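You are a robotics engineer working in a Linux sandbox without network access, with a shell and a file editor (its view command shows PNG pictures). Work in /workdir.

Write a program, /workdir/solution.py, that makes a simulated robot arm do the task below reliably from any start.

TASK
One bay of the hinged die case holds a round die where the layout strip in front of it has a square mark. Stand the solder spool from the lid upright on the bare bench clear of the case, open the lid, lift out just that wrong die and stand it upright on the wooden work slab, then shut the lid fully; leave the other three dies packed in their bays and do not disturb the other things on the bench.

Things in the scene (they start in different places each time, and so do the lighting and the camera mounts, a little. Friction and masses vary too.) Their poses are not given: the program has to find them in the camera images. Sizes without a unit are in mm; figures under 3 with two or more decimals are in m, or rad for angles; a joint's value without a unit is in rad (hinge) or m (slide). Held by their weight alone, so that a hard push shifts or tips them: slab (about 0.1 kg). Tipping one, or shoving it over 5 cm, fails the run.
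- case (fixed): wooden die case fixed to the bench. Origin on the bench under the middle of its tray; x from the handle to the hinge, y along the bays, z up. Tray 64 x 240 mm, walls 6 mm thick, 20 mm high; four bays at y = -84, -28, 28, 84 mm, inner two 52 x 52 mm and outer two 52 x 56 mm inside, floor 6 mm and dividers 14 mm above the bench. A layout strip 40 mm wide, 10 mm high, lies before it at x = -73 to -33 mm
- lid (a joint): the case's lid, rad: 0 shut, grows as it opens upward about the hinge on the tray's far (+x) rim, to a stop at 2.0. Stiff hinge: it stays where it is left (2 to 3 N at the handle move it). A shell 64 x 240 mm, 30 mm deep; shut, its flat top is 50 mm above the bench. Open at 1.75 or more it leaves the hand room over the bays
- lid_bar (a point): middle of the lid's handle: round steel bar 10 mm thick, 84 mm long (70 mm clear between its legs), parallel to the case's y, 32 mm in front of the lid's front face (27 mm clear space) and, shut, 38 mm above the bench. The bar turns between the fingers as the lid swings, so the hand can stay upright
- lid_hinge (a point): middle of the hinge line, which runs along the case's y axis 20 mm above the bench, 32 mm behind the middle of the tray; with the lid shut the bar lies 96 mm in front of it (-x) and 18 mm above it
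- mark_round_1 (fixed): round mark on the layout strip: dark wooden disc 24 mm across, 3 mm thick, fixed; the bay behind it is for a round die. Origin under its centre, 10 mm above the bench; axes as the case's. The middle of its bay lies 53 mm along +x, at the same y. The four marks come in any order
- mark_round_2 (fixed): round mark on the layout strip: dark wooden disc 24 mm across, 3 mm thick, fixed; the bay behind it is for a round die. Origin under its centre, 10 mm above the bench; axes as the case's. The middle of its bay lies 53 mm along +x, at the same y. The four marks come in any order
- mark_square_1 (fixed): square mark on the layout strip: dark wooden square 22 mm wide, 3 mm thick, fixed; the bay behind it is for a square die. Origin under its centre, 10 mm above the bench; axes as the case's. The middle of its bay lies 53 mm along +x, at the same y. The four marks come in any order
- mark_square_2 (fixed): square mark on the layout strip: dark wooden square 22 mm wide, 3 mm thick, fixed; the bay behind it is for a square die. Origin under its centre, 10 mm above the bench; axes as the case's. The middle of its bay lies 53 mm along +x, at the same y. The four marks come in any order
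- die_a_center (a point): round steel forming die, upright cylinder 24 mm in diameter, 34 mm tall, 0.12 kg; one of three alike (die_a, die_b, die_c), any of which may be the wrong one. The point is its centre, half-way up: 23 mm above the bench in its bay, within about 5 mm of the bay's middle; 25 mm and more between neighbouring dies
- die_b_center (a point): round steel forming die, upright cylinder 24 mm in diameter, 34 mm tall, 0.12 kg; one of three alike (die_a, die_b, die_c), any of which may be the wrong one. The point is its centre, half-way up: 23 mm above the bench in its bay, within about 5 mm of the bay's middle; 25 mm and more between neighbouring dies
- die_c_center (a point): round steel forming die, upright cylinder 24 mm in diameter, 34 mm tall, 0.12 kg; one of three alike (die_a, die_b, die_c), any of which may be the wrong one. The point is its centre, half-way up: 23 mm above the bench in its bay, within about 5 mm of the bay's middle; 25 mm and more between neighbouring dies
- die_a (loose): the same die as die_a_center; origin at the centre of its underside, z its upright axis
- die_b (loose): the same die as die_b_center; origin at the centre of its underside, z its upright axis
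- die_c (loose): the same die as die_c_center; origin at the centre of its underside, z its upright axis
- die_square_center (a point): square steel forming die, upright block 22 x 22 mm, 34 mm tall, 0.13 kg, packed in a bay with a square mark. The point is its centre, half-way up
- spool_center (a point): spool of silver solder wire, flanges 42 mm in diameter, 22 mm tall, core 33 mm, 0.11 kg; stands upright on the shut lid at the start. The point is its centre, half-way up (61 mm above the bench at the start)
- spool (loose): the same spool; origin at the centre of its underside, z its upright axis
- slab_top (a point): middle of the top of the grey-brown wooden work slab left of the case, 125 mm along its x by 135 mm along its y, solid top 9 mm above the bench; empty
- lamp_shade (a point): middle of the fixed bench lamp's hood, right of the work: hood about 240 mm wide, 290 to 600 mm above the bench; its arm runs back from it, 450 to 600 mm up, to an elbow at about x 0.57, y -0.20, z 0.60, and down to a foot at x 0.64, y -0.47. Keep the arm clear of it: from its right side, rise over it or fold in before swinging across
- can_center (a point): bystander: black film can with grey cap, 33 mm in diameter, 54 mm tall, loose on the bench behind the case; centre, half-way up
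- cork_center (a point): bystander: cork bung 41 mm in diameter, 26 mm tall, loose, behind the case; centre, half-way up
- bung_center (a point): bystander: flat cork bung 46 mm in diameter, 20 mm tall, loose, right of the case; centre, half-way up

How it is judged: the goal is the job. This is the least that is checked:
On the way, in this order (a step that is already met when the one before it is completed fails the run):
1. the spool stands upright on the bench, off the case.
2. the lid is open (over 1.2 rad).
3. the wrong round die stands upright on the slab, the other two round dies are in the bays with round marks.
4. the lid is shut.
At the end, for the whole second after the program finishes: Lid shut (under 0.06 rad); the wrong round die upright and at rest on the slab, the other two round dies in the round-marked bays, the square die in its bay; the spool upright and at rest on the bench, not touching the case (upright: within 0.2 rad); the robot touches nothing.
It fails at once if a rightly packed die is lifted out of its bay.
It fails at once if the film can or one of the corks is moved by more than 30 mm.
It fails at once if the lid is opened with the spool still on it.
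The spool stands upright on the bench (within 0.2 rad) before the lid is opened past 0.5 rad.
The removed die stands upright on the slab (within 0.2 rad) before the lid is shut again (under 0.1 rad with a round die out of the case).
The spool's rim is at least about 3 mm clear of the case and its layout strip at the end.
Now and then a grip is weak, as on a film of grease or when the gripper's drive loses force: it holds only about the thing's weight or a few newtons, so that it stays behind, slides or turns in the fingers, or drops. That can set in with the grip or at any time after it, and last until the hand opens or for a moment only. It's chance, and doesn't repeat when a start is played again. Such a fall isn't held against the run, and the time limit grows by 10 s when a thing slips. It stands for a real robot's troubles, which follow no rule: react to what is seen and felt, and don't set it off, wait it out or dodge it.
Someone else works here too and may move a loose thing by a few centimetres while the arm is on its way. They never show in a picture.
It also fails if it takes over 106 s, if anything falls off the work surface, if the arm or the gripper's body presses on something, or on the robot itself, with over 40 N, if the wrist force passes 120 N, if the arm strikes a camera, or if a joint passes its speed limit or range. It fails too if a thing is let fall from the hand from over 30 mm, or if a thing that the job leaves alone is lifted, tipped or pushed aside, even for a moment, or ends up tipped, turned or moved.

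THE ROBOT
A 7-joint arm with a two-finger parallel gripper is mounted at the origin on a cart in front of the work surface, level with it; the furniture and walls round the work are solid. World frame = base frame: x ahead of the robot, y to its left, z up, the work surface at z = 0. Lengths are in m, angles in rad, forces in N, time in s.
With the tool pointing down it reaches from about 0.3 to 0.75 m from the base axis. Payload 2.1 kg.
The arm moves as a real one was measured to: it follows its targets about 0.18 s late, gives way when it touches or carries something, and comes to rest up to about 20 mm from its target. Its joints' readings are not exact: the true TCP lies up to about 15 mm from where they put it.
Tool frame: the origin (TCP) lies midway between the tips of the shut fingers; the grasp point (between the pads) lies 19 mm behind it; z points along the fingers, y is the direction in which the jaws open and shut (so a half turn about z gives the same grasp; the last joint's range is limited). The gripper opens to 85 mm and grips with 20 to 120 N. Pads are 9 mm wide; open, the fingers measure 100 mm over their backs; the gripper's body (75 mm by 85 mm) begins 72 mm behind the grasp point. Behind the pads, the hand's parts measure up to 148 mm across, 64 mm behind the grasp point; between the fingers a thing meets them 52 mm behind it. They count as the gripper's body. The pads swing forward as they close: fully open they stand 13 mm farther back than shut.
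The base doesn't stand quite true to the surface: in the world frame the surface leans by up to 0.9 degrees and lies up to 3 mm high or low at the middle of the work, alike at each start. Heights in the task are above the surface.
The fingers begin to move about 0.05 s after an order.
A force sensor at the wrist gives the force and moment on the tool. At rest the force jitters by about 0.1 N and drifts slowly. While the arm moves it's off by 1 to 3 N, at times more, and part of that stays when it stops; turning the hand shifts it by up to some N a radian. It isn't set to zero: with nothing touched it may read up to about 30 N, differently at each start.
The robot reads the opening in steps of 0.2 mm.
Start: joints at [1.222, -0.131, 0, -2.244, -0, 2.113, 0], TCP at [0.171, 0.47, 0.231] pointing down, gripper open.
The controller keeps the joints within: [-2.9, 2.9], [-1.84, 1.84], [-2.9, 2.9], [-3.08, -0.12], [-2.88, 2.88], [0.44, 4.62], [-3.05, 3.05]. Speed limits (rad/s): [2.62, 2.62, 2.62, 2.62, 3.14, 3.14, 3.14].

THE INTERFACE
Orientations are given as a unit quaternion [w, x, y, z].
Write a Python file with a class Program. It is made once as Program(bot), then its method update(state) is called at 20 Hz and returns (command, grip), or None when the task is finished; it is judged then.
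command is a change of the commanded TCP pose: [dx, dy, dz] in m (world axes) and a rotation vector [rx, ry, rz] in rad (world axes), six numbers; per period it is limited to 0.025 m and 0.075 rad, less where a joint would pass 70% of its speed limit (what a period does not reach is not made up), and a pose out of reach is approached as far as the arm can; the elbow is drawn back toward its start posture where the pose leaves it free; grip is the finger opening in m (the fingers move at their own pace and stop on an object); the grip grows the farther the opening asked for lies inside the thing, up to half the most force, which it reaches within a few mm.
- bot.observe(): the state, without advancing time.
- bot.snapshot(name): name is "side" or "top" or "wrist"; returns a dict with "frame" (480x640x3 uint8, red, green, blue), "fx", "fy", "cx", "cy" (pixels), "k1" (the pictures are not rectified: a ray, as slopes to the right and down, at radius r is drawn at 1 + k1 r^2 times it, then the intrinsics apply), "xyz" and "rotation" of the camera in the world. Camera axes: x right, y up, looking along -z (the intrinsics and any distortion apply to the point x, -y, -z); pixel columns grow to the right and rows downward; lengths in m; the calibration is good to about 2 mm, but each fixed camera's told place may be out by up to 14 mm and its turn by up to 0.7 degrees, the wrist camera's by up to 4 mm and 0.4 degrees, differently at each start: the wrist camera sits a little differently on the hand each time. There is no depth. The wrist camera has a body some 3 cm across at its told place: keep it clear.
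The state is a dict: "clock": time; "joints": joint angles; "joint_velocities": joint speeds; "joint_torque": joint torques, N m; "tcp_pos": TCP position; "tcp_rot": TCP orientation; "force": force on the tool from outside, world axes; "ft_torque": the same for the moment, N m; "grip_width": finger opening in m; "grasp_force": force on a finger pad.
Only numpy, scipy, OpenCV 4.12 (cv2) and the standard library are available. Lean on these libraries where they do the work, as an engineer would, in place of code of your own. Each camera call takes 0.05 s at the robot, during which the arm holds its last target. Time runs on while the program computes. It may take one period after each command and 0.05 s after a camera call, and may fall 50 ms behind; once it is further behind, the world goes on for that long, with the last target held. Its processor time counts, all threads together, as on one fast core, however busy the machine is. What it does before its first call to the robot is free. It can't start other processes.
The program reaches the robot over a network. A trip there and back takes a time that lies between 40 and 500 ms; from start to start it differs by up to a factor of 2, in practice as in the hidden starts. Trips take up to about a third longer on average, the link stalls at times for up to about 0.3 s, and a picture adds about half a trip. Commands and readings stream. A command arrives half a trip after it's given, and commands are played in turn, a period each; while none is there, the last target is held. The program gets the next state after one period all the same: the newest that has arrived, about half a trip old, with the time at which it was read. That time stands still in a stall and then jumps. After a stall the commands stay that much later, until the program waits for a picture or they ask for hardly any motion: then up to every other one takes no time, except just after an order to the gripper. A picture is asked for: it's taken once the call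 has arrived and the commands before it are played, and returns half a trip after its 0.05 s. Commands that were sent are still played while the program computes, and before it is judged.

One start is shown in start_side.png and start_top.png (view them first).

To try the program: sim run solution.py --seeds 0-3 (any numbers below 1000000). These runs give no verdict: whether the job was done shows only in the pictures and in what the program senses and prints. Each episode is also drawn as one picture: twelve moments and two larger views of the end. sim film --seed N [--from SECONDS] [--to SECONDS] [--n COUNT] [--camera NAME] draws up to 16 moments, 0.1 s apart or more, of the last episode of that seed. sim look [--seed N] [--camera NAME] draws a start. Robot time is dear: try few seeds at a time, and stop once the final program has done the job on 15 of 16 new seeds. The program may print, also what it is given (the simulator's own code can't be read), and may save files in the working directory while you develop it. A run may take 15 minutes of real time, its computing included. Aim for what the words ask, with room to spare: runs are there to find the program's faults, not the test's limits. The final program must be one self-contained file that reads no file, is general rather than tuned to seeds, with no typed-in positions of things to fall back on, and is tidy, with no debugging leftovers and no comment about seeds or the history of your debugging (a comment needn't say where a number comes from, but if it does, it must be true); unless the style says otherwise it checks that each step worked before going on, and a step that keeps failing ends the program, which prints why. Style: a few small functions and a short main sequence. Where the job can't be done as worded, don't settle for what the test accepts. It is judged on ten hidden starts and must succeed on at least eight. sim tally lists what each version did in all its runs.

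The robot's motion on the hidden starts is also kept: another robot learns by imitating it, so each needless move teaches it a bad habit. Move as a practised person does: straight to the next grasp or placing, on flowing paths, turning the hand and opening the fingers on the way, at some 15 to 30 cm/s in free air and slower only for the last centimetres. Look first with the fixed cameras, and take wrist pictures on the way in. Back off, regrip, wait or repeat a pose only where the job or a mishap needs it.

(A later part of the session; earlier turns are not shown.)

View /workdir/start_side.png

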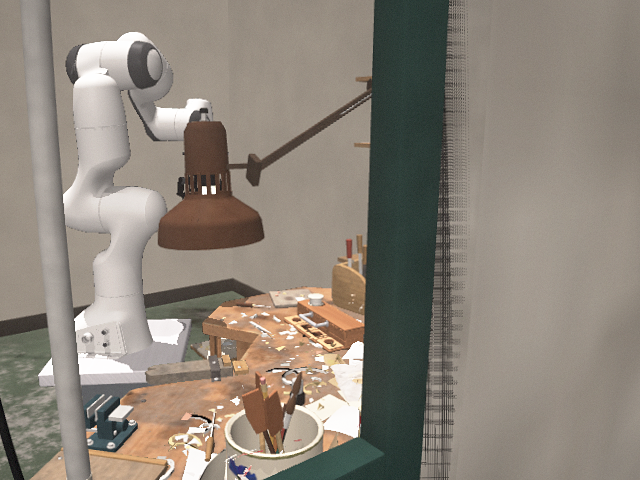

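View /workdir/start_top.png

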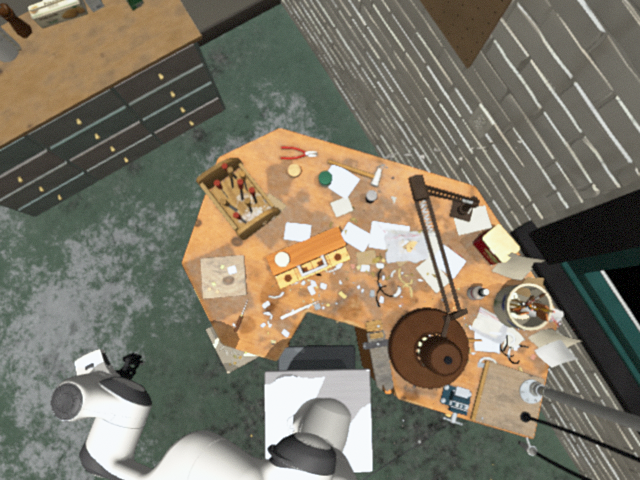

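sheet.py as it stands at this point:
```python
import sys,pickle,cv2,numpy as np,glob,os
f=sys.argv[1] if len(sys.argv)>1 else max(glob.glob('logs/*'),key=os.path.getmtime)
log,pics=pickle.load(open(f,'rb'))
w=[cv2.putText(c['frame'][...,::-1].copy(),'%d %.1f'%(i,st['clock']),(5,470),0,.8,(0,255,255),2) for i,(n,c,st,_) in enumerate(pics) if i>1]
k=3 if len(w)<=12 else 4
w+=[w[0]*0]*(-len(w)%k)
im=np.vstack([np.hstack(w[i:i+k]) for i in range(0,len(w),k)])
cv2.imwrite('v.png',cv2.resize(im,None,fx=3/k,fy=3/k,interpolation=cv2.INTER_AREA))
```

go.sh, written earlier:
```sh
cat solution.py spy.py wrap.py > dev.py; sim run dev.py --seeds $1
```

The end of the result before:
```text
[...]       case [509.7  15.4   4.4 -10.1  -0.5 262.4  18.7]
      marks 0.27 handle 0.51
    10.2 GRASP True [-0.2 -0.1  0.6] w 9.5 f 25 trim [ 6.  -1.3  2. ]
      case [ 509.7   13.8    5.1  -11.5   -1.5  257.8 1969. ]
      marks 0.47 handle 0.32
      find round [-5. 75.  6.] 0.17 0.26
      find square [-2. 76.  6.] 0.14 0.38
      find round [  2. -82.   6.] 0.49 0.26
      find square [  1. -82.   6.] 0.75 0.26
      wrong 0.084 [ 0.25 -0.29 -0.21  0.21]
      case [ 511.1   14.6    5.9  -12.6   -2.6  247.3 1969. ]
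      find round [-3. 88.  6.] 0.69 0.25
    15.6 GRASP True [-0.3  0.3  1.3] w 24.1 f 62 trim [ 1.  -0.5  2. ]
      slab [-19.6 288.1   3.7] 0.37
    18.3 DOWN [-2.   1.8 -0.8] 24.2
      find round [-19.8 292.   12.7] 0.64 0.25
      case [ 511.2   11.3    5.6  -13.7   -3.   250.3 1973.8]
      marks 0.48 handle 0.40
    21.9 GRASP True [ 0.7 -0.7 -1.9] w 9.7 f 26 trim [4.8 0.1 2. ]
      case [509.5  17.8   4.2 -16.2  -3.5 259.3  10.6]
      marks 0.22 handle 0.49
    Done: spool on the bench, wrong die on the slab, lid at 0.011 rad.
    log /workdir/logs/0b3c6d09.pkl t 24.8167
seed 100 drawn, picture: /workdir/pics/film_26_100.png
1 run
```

```bash
cd /workdir && python3 sheet.py logs/0b3c6d09.pkl
```

View /workdir/v.png

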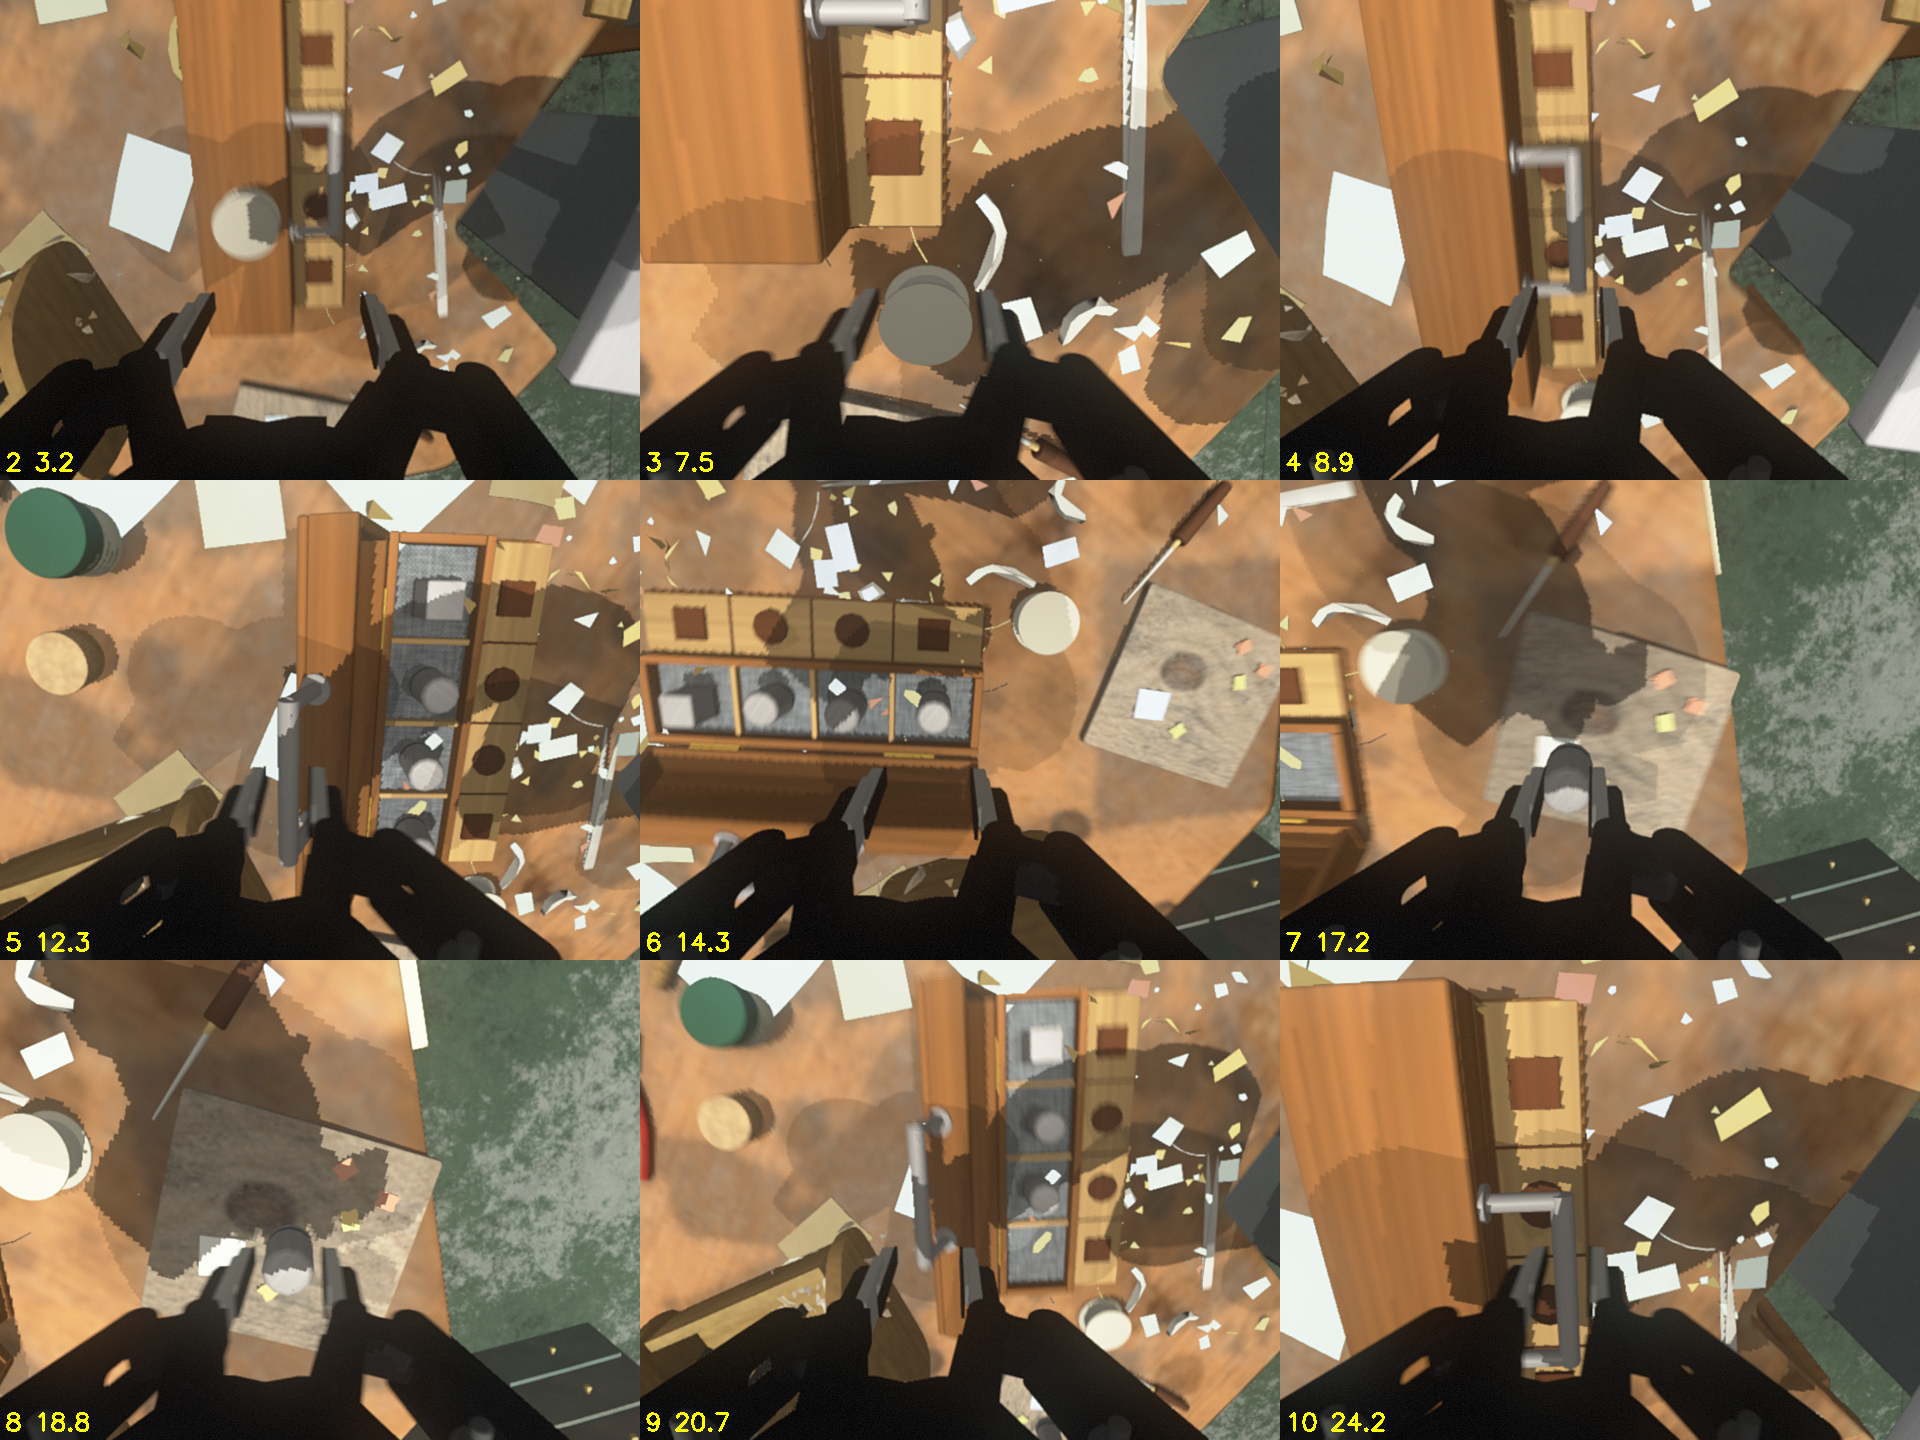

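```bash
cd /workdir && sim run solution.py --seeds 200-203 2>&1 | tail -40
```

```text
seed 200: ran (26.5 s, 0.32 s of it while the program computed)
  peaks (forces smoothed over 0.04 s; joint_speed as a share of its limit): {'wrist_N': 17.49, 'joint_speed': 0.58}
  printed:
    Done: spool on the bench, wrong die on the slab, lid at -0.052 rad.
seed 201: ran (26.35 s, 0.23 s of it while the program computed)
  peaks (forces smoothed over 0.04 s; joint_speed as a share of its limit): {'wrist_N': 15.33, 'joint_speed': 0.57}
  printed:
    Done: spool on the bench, wrong die on the slab, lid at 0.024 rad.
seed 202: ran (25.81 s, 0.23 s of it while the program computed)
  peaks (forces smoothed over 0.04 s; joint_speed as a share of its limit): {'wrist_N': 16.28, 'joint_speed': 0.61}
  printed:
    Done: spool on the bench, wrong die on the slab, lid at 0.006 rad.
seed 203: ran (26.87 s, 0.23 s of it while the program computed)
  peaks (forces smoothed over 0.04 s; joint_speed as a share of its limit): {'wrist_N': 16.99, 'joint_speed': 0.54}; upsets: ['slab was moved 23 mm at 6.0 s']
  printed:
    Done: spool on the bench, wrong die on the slab, lid at 0.007 rad.
seed 200 drawn, picture: /workdir/pics/film_30_200.png
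seed 201 drawn, picture: /workdir/pics/film_30_201.png
seed 202 drawn, picture: /workdir/pics/film_30_202.png
seed 203 drawn, picture: /workdir/pics/film_30_203.png
4 run
```

View /workdir/pics/film_30_200.png

View /workdir/pics/film_30_201.png

View /workdir/pics/film_30_202.png

View /workdir/pics/film_30_203.png

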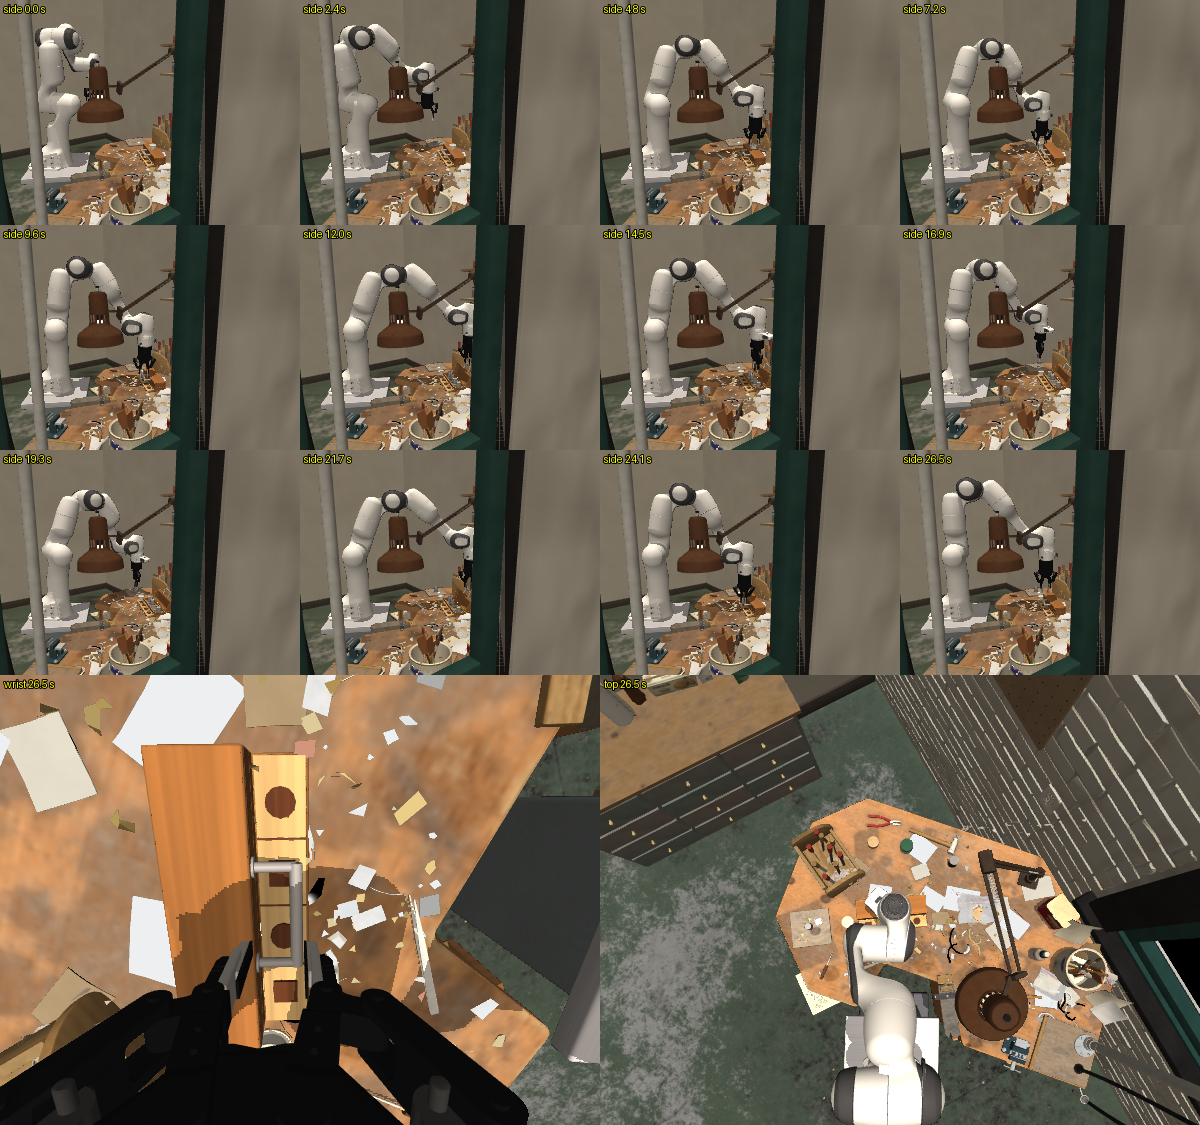

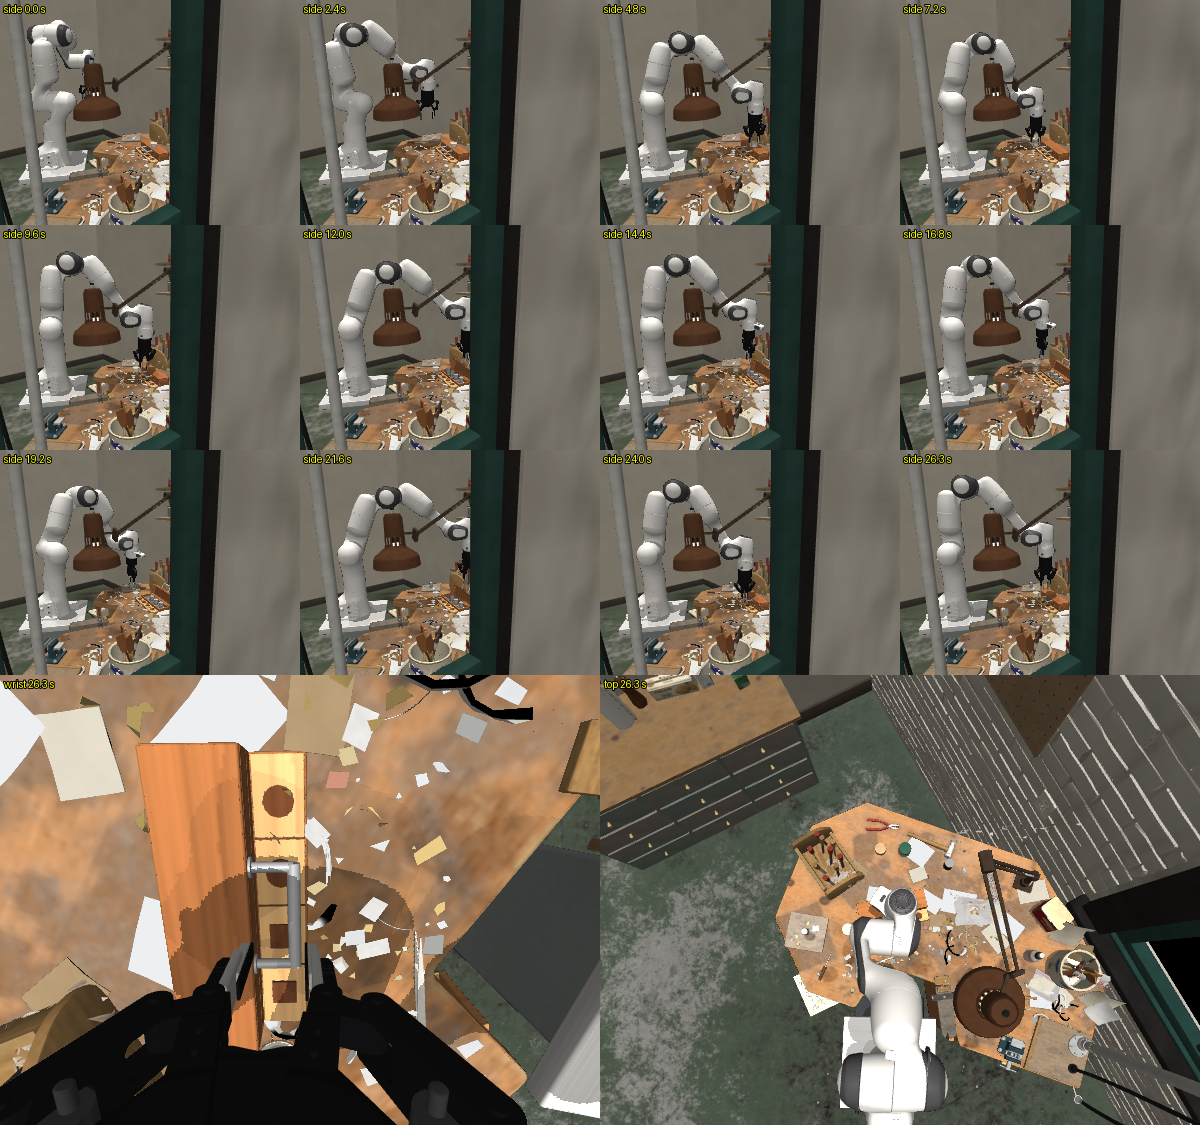

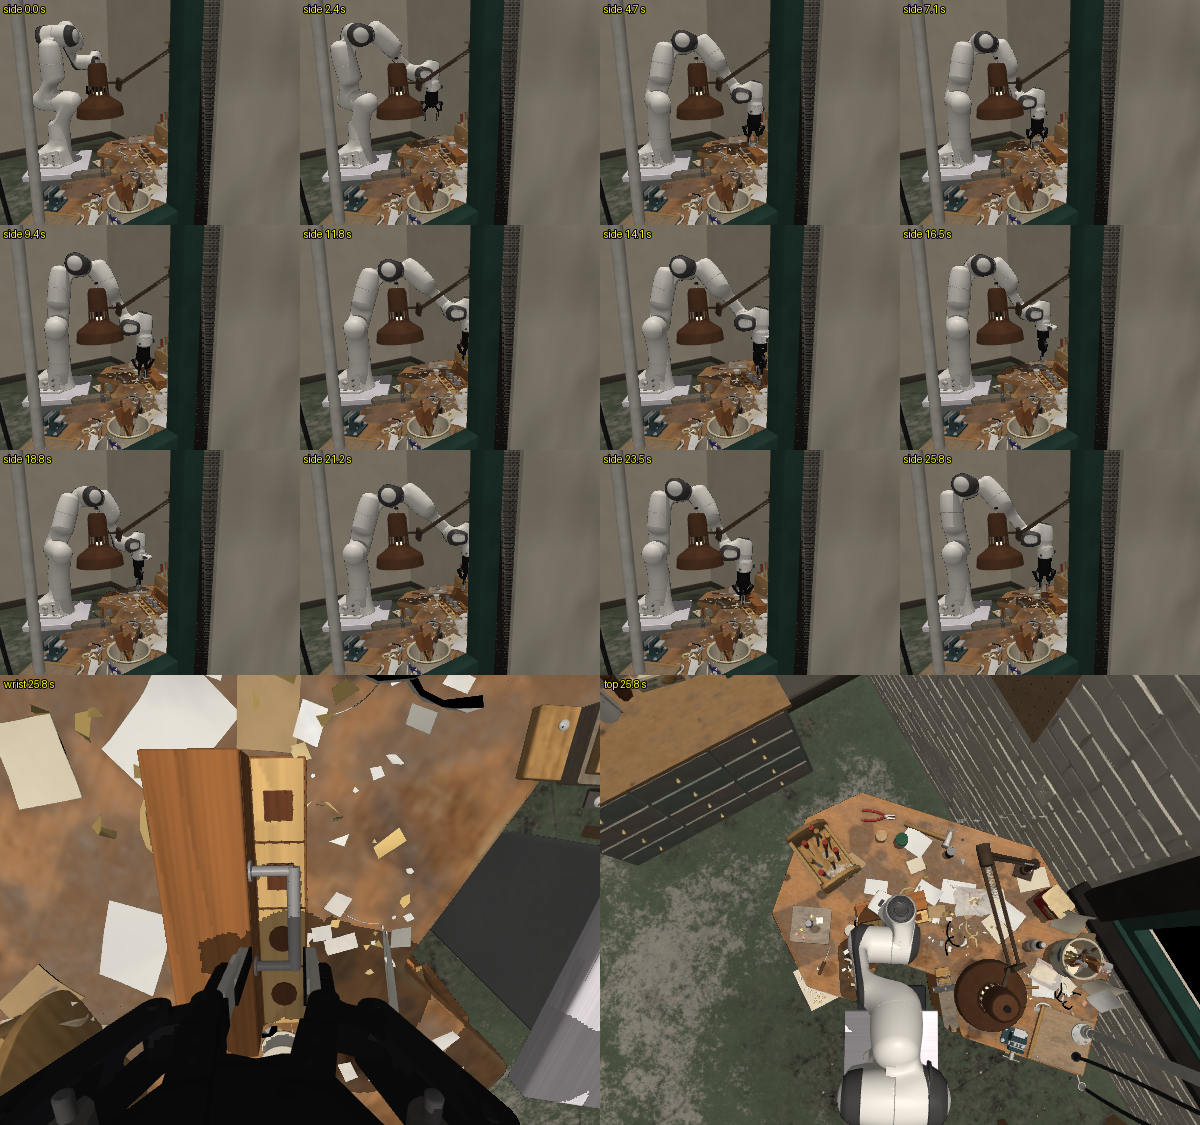

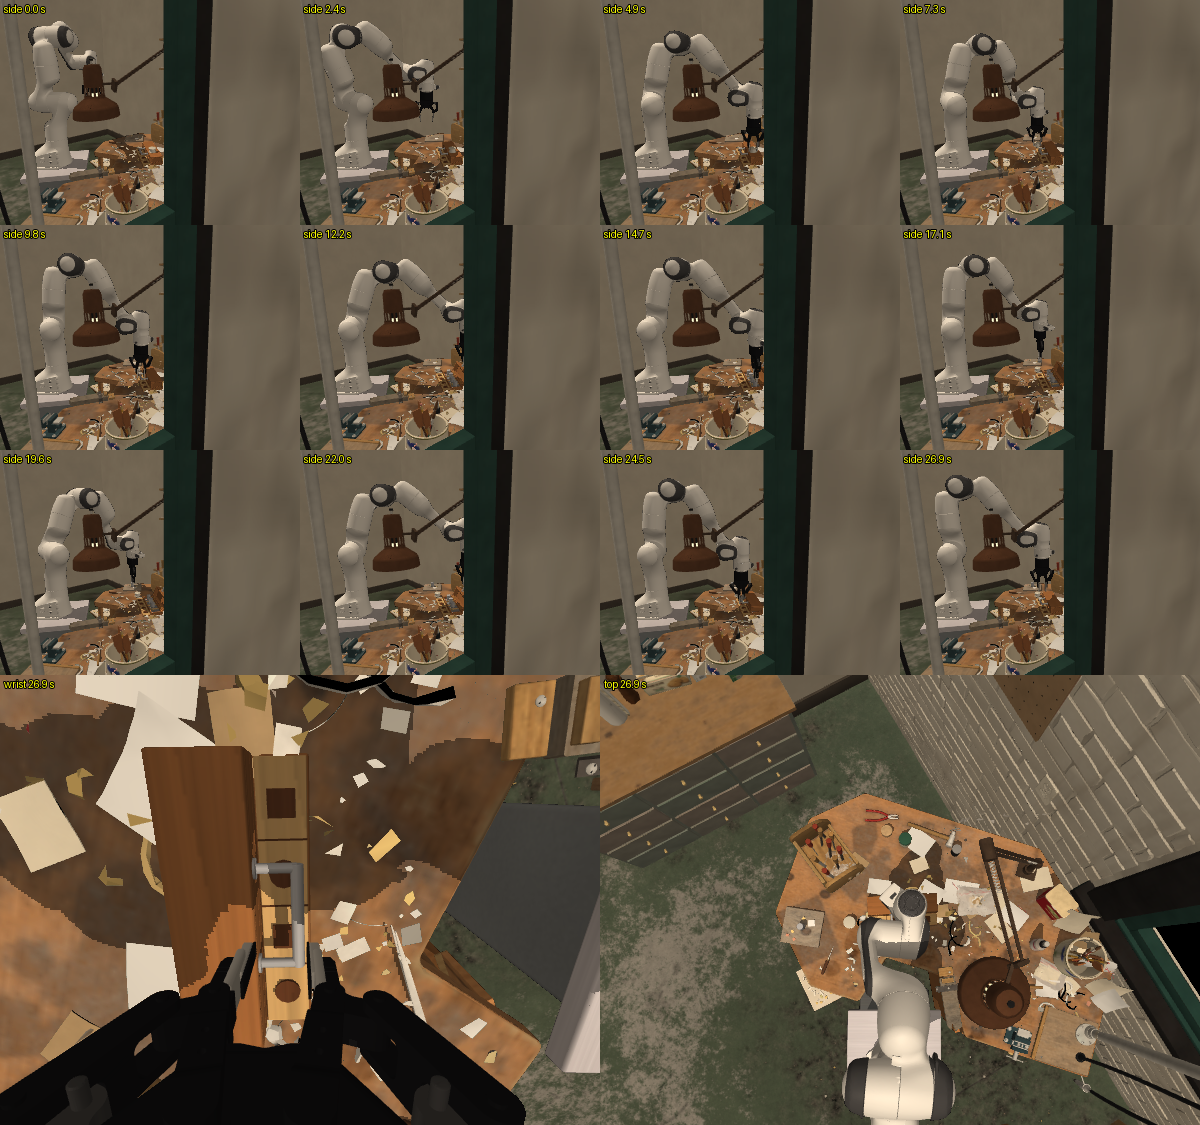

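```bash
cd /workdir && sh go.sh 200 2>&1 | tail -32; cat t12.py; cat spy.py wrap.py
```

```text
    The spool was not held or does not stand right; trying again.
      case [529.8   6.8   5.3  -8.2  -0.1 122.2   0. ]
      find spool [ 8.5 74.4 50. ] 0.92 0.12
    8.2 GRASP True [ 1.8  0.9 -2.8] w 42.0 f 60 trim [-1.1 -2.6  2. ]
    10.4 DOWN [-1.6  2.1 -3.1] 41.9
      find spool [-38.  162.4  -0. ] 0.94 0.12
      case [529.4   6.5   4.6  -9.9  -0.6 127.4  14. ]
      marks 0.45 handle 0.38
    13.5 GRASP True [-0.6 -0.1  0.7] w 9.7 f 25 trim [ 1.6 -1.7  2. ]
      case [ 530.3    5.1    4.8  -13.4   -1.7  125.5 1949. ]
      marks 0.71 handle 0.46
      find round [-6. 72.  6.] 0.01 0.13
      find square [-6. 76.  6.] 0.01 0.13
      find round [ -1. -27.   6.] 0.76 0.13
      find square [ -1. -27.   6.] 0.49 -0.50
      wrong -0.028 [-0.38  0.33 -0.49  0.31]
      case [ 529.7    4.1    5.2  -15.1   -1.8  124.2 1949. ]
      find round [ -2. -26.   6.] 0.74 0.12
    18.7 GRASP True [-1.   1.1  1.1] w 24.1 f 62 trim [1.2 1.8 2. ]
      slab [-37.9 293.9   3.1] 0.49
    22.1 DOWN [-1.3  2.2  1.5] 24.1
      find round [-34.9 297.6  12.1] 0.69 0.12
      case [ 531.5    2.7    4.6  -15.8   -2.6  120.8 1956.2]
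      marks 0.73 handle 0.52
    26.0 GRASP True [ 0.6 -0.8 -2.4] w 9.8 f 26 trim [6.7 0.7 2. ]
      case [532.1   0.5   5.6 -17.8  -2.8 127.5 -40.7]
      case [532.1   0.5   5.6 -17.8  -2.8 127.5 -40.7]
      marks -0.01 handle 0.41
    Done: spool on the bench, wrong die on the slab, lid at -0.041 rad.
    log /workdir/logs/0b4b2e9a.pkl t 28.9667
seed 200 drawn, picture: /workdir/pics/film_31_200.png
1 run
from solution import *
import pickle,glob
for n in sorted(glob.glob('logs/*')):
    log,pics=pickle.load(open(n,'rb'));me=mount_error(pics[1][1],pics[1][2]);V=lambda i:View(pics[i][1],me)
    s=Scene(View(pics[0][1]));s.see_case(V(2));out=[]
    for i in range(3,len(pics)):
        l=log[pics[i][3]-1] if pics[i][3]<=len(log) else None
        if abs(l[3]-.03)>1e-4: continue
        v=V(i);b=s.case.copy();e=1.96 if pics[i][2]['tcp_pos'][0]>.56 else -.14
        sc=s.see_lid(v,e-.3,e+.4);t=s.case;f=[]
        for a in np.arange(0,2.01,.05):
            s.case=with_lid(b,a);s.see_case(v,.1)
            if abs(s.case[6]-t[6])>.08:f.append((lid_score(v,s.case),s.case[6]))
        s.case=t;out.append('%.2f: %.2f (false %.2f@%.1f)'%(t[6],sc,*max(f)))
    print(n[5:13],' | '.join(out))

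def _f(x): return np.round(np.asarray(x, float) * 1e3, 1)
_T = [0]
def _after(cls, name, fn, gen=False):
    old = getattr(cls, name)
    if gen:
        def new(s, *a, **k):
            r = yield from old(s, *a, **k); fn(s, r, *a); return r
    else:
        def new(s, *a, **k):
            r = old(s, *a, **k); fn(s, r, *a); return r
    setattr(cls, name, new)
_after(Arm, 'grasp', lambda s, r, p, *a: print('%.1f' % s.state['clock'], 'GRASP', r, _f(s.tcp - p), 'w', _f(s.held_width), 'f %.0f' % s.state['grasp_force'], 'trim', _f(s.trim)), True)
_after(Arm, 'set_down', lambda s, r, p, *a: print('%.1f' % s.state['clock'], 'DOWN', _f(s.tcp - p), _f(s.held_width)), True)
_after(Scene, 'see_case', lambda s, r, v, *a: print('  case', _f(s.case)))
_after(Scene, 'see_lid', lambda s, r, v, *a: print('  marks %.2f handle %.2f' % (match(v, MARKS, s.case), match(v, HANDLE, s.case))))
_after(Scene, 'see_slab', lambda s, r, v: print('  slab', _f(s.slab_middle), '%.2f' % match(v, SLAB, s.slab)))
_after(Scene, 'find', lambda s, r, v, sh, n, re, *a: re > .005 and print('  find', 'spool' if sh is SPOOL else 'round' if sh is ROUND_DIE else 'square' if sh is SQUARE_DIE else 'lying', _f(r[1]), '%.2f' % r[0], '%.2f' % r[2]))
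_after(Scene, 'wrong_die', lambda s, r, v: print('  wrong', r[1], np.round([match(v, mark(y, True), s.case) - match(v, mark(y, False), s.case) for y in BAYS], 2)))


import pickle as _pk, os as _os, traceback as _tb
np.set_printoptions(precision=4, suppress=True, linewidth=200)
_Inner = Program
class _Bot:
    def __init__(s, bot): s.b = bot; s.pics = []; s.log = []
    def observe(s): return s.b.observe()
    def snapshot(s, n):
        c = s.b.snapshot(n); s.pics.append((n, c, s.b.observe(), len(s.log))); return c
class Program:
    def __init__(s, bot):
        s.bot = _Bot(bot); s.p = _Inner(s.bot)
    def update(s, st):
        try: r = s.p.update(st)
        except Exception: print(_tb.format_exc()); r = None
        a = getattr(s.bot, 'arm', None) or getattr(s.p, 'arm', None)
        s.bot.log.append((st, a.aim.copy(), a.trim.copy(), a.grip, a.angles))
        if r is None or len(s.bot.log) % 1500 == 0:
            name = '/workdir/logs/%08x.pkl' % int(abs(s.bot.pics[0][1]['xyz'].sum()) * 1e8)
            _pk.dump((s.bot.log, s.bot.pics), open(name, 'wb')); print('log', name, 't', st['clock'])
        return r
```

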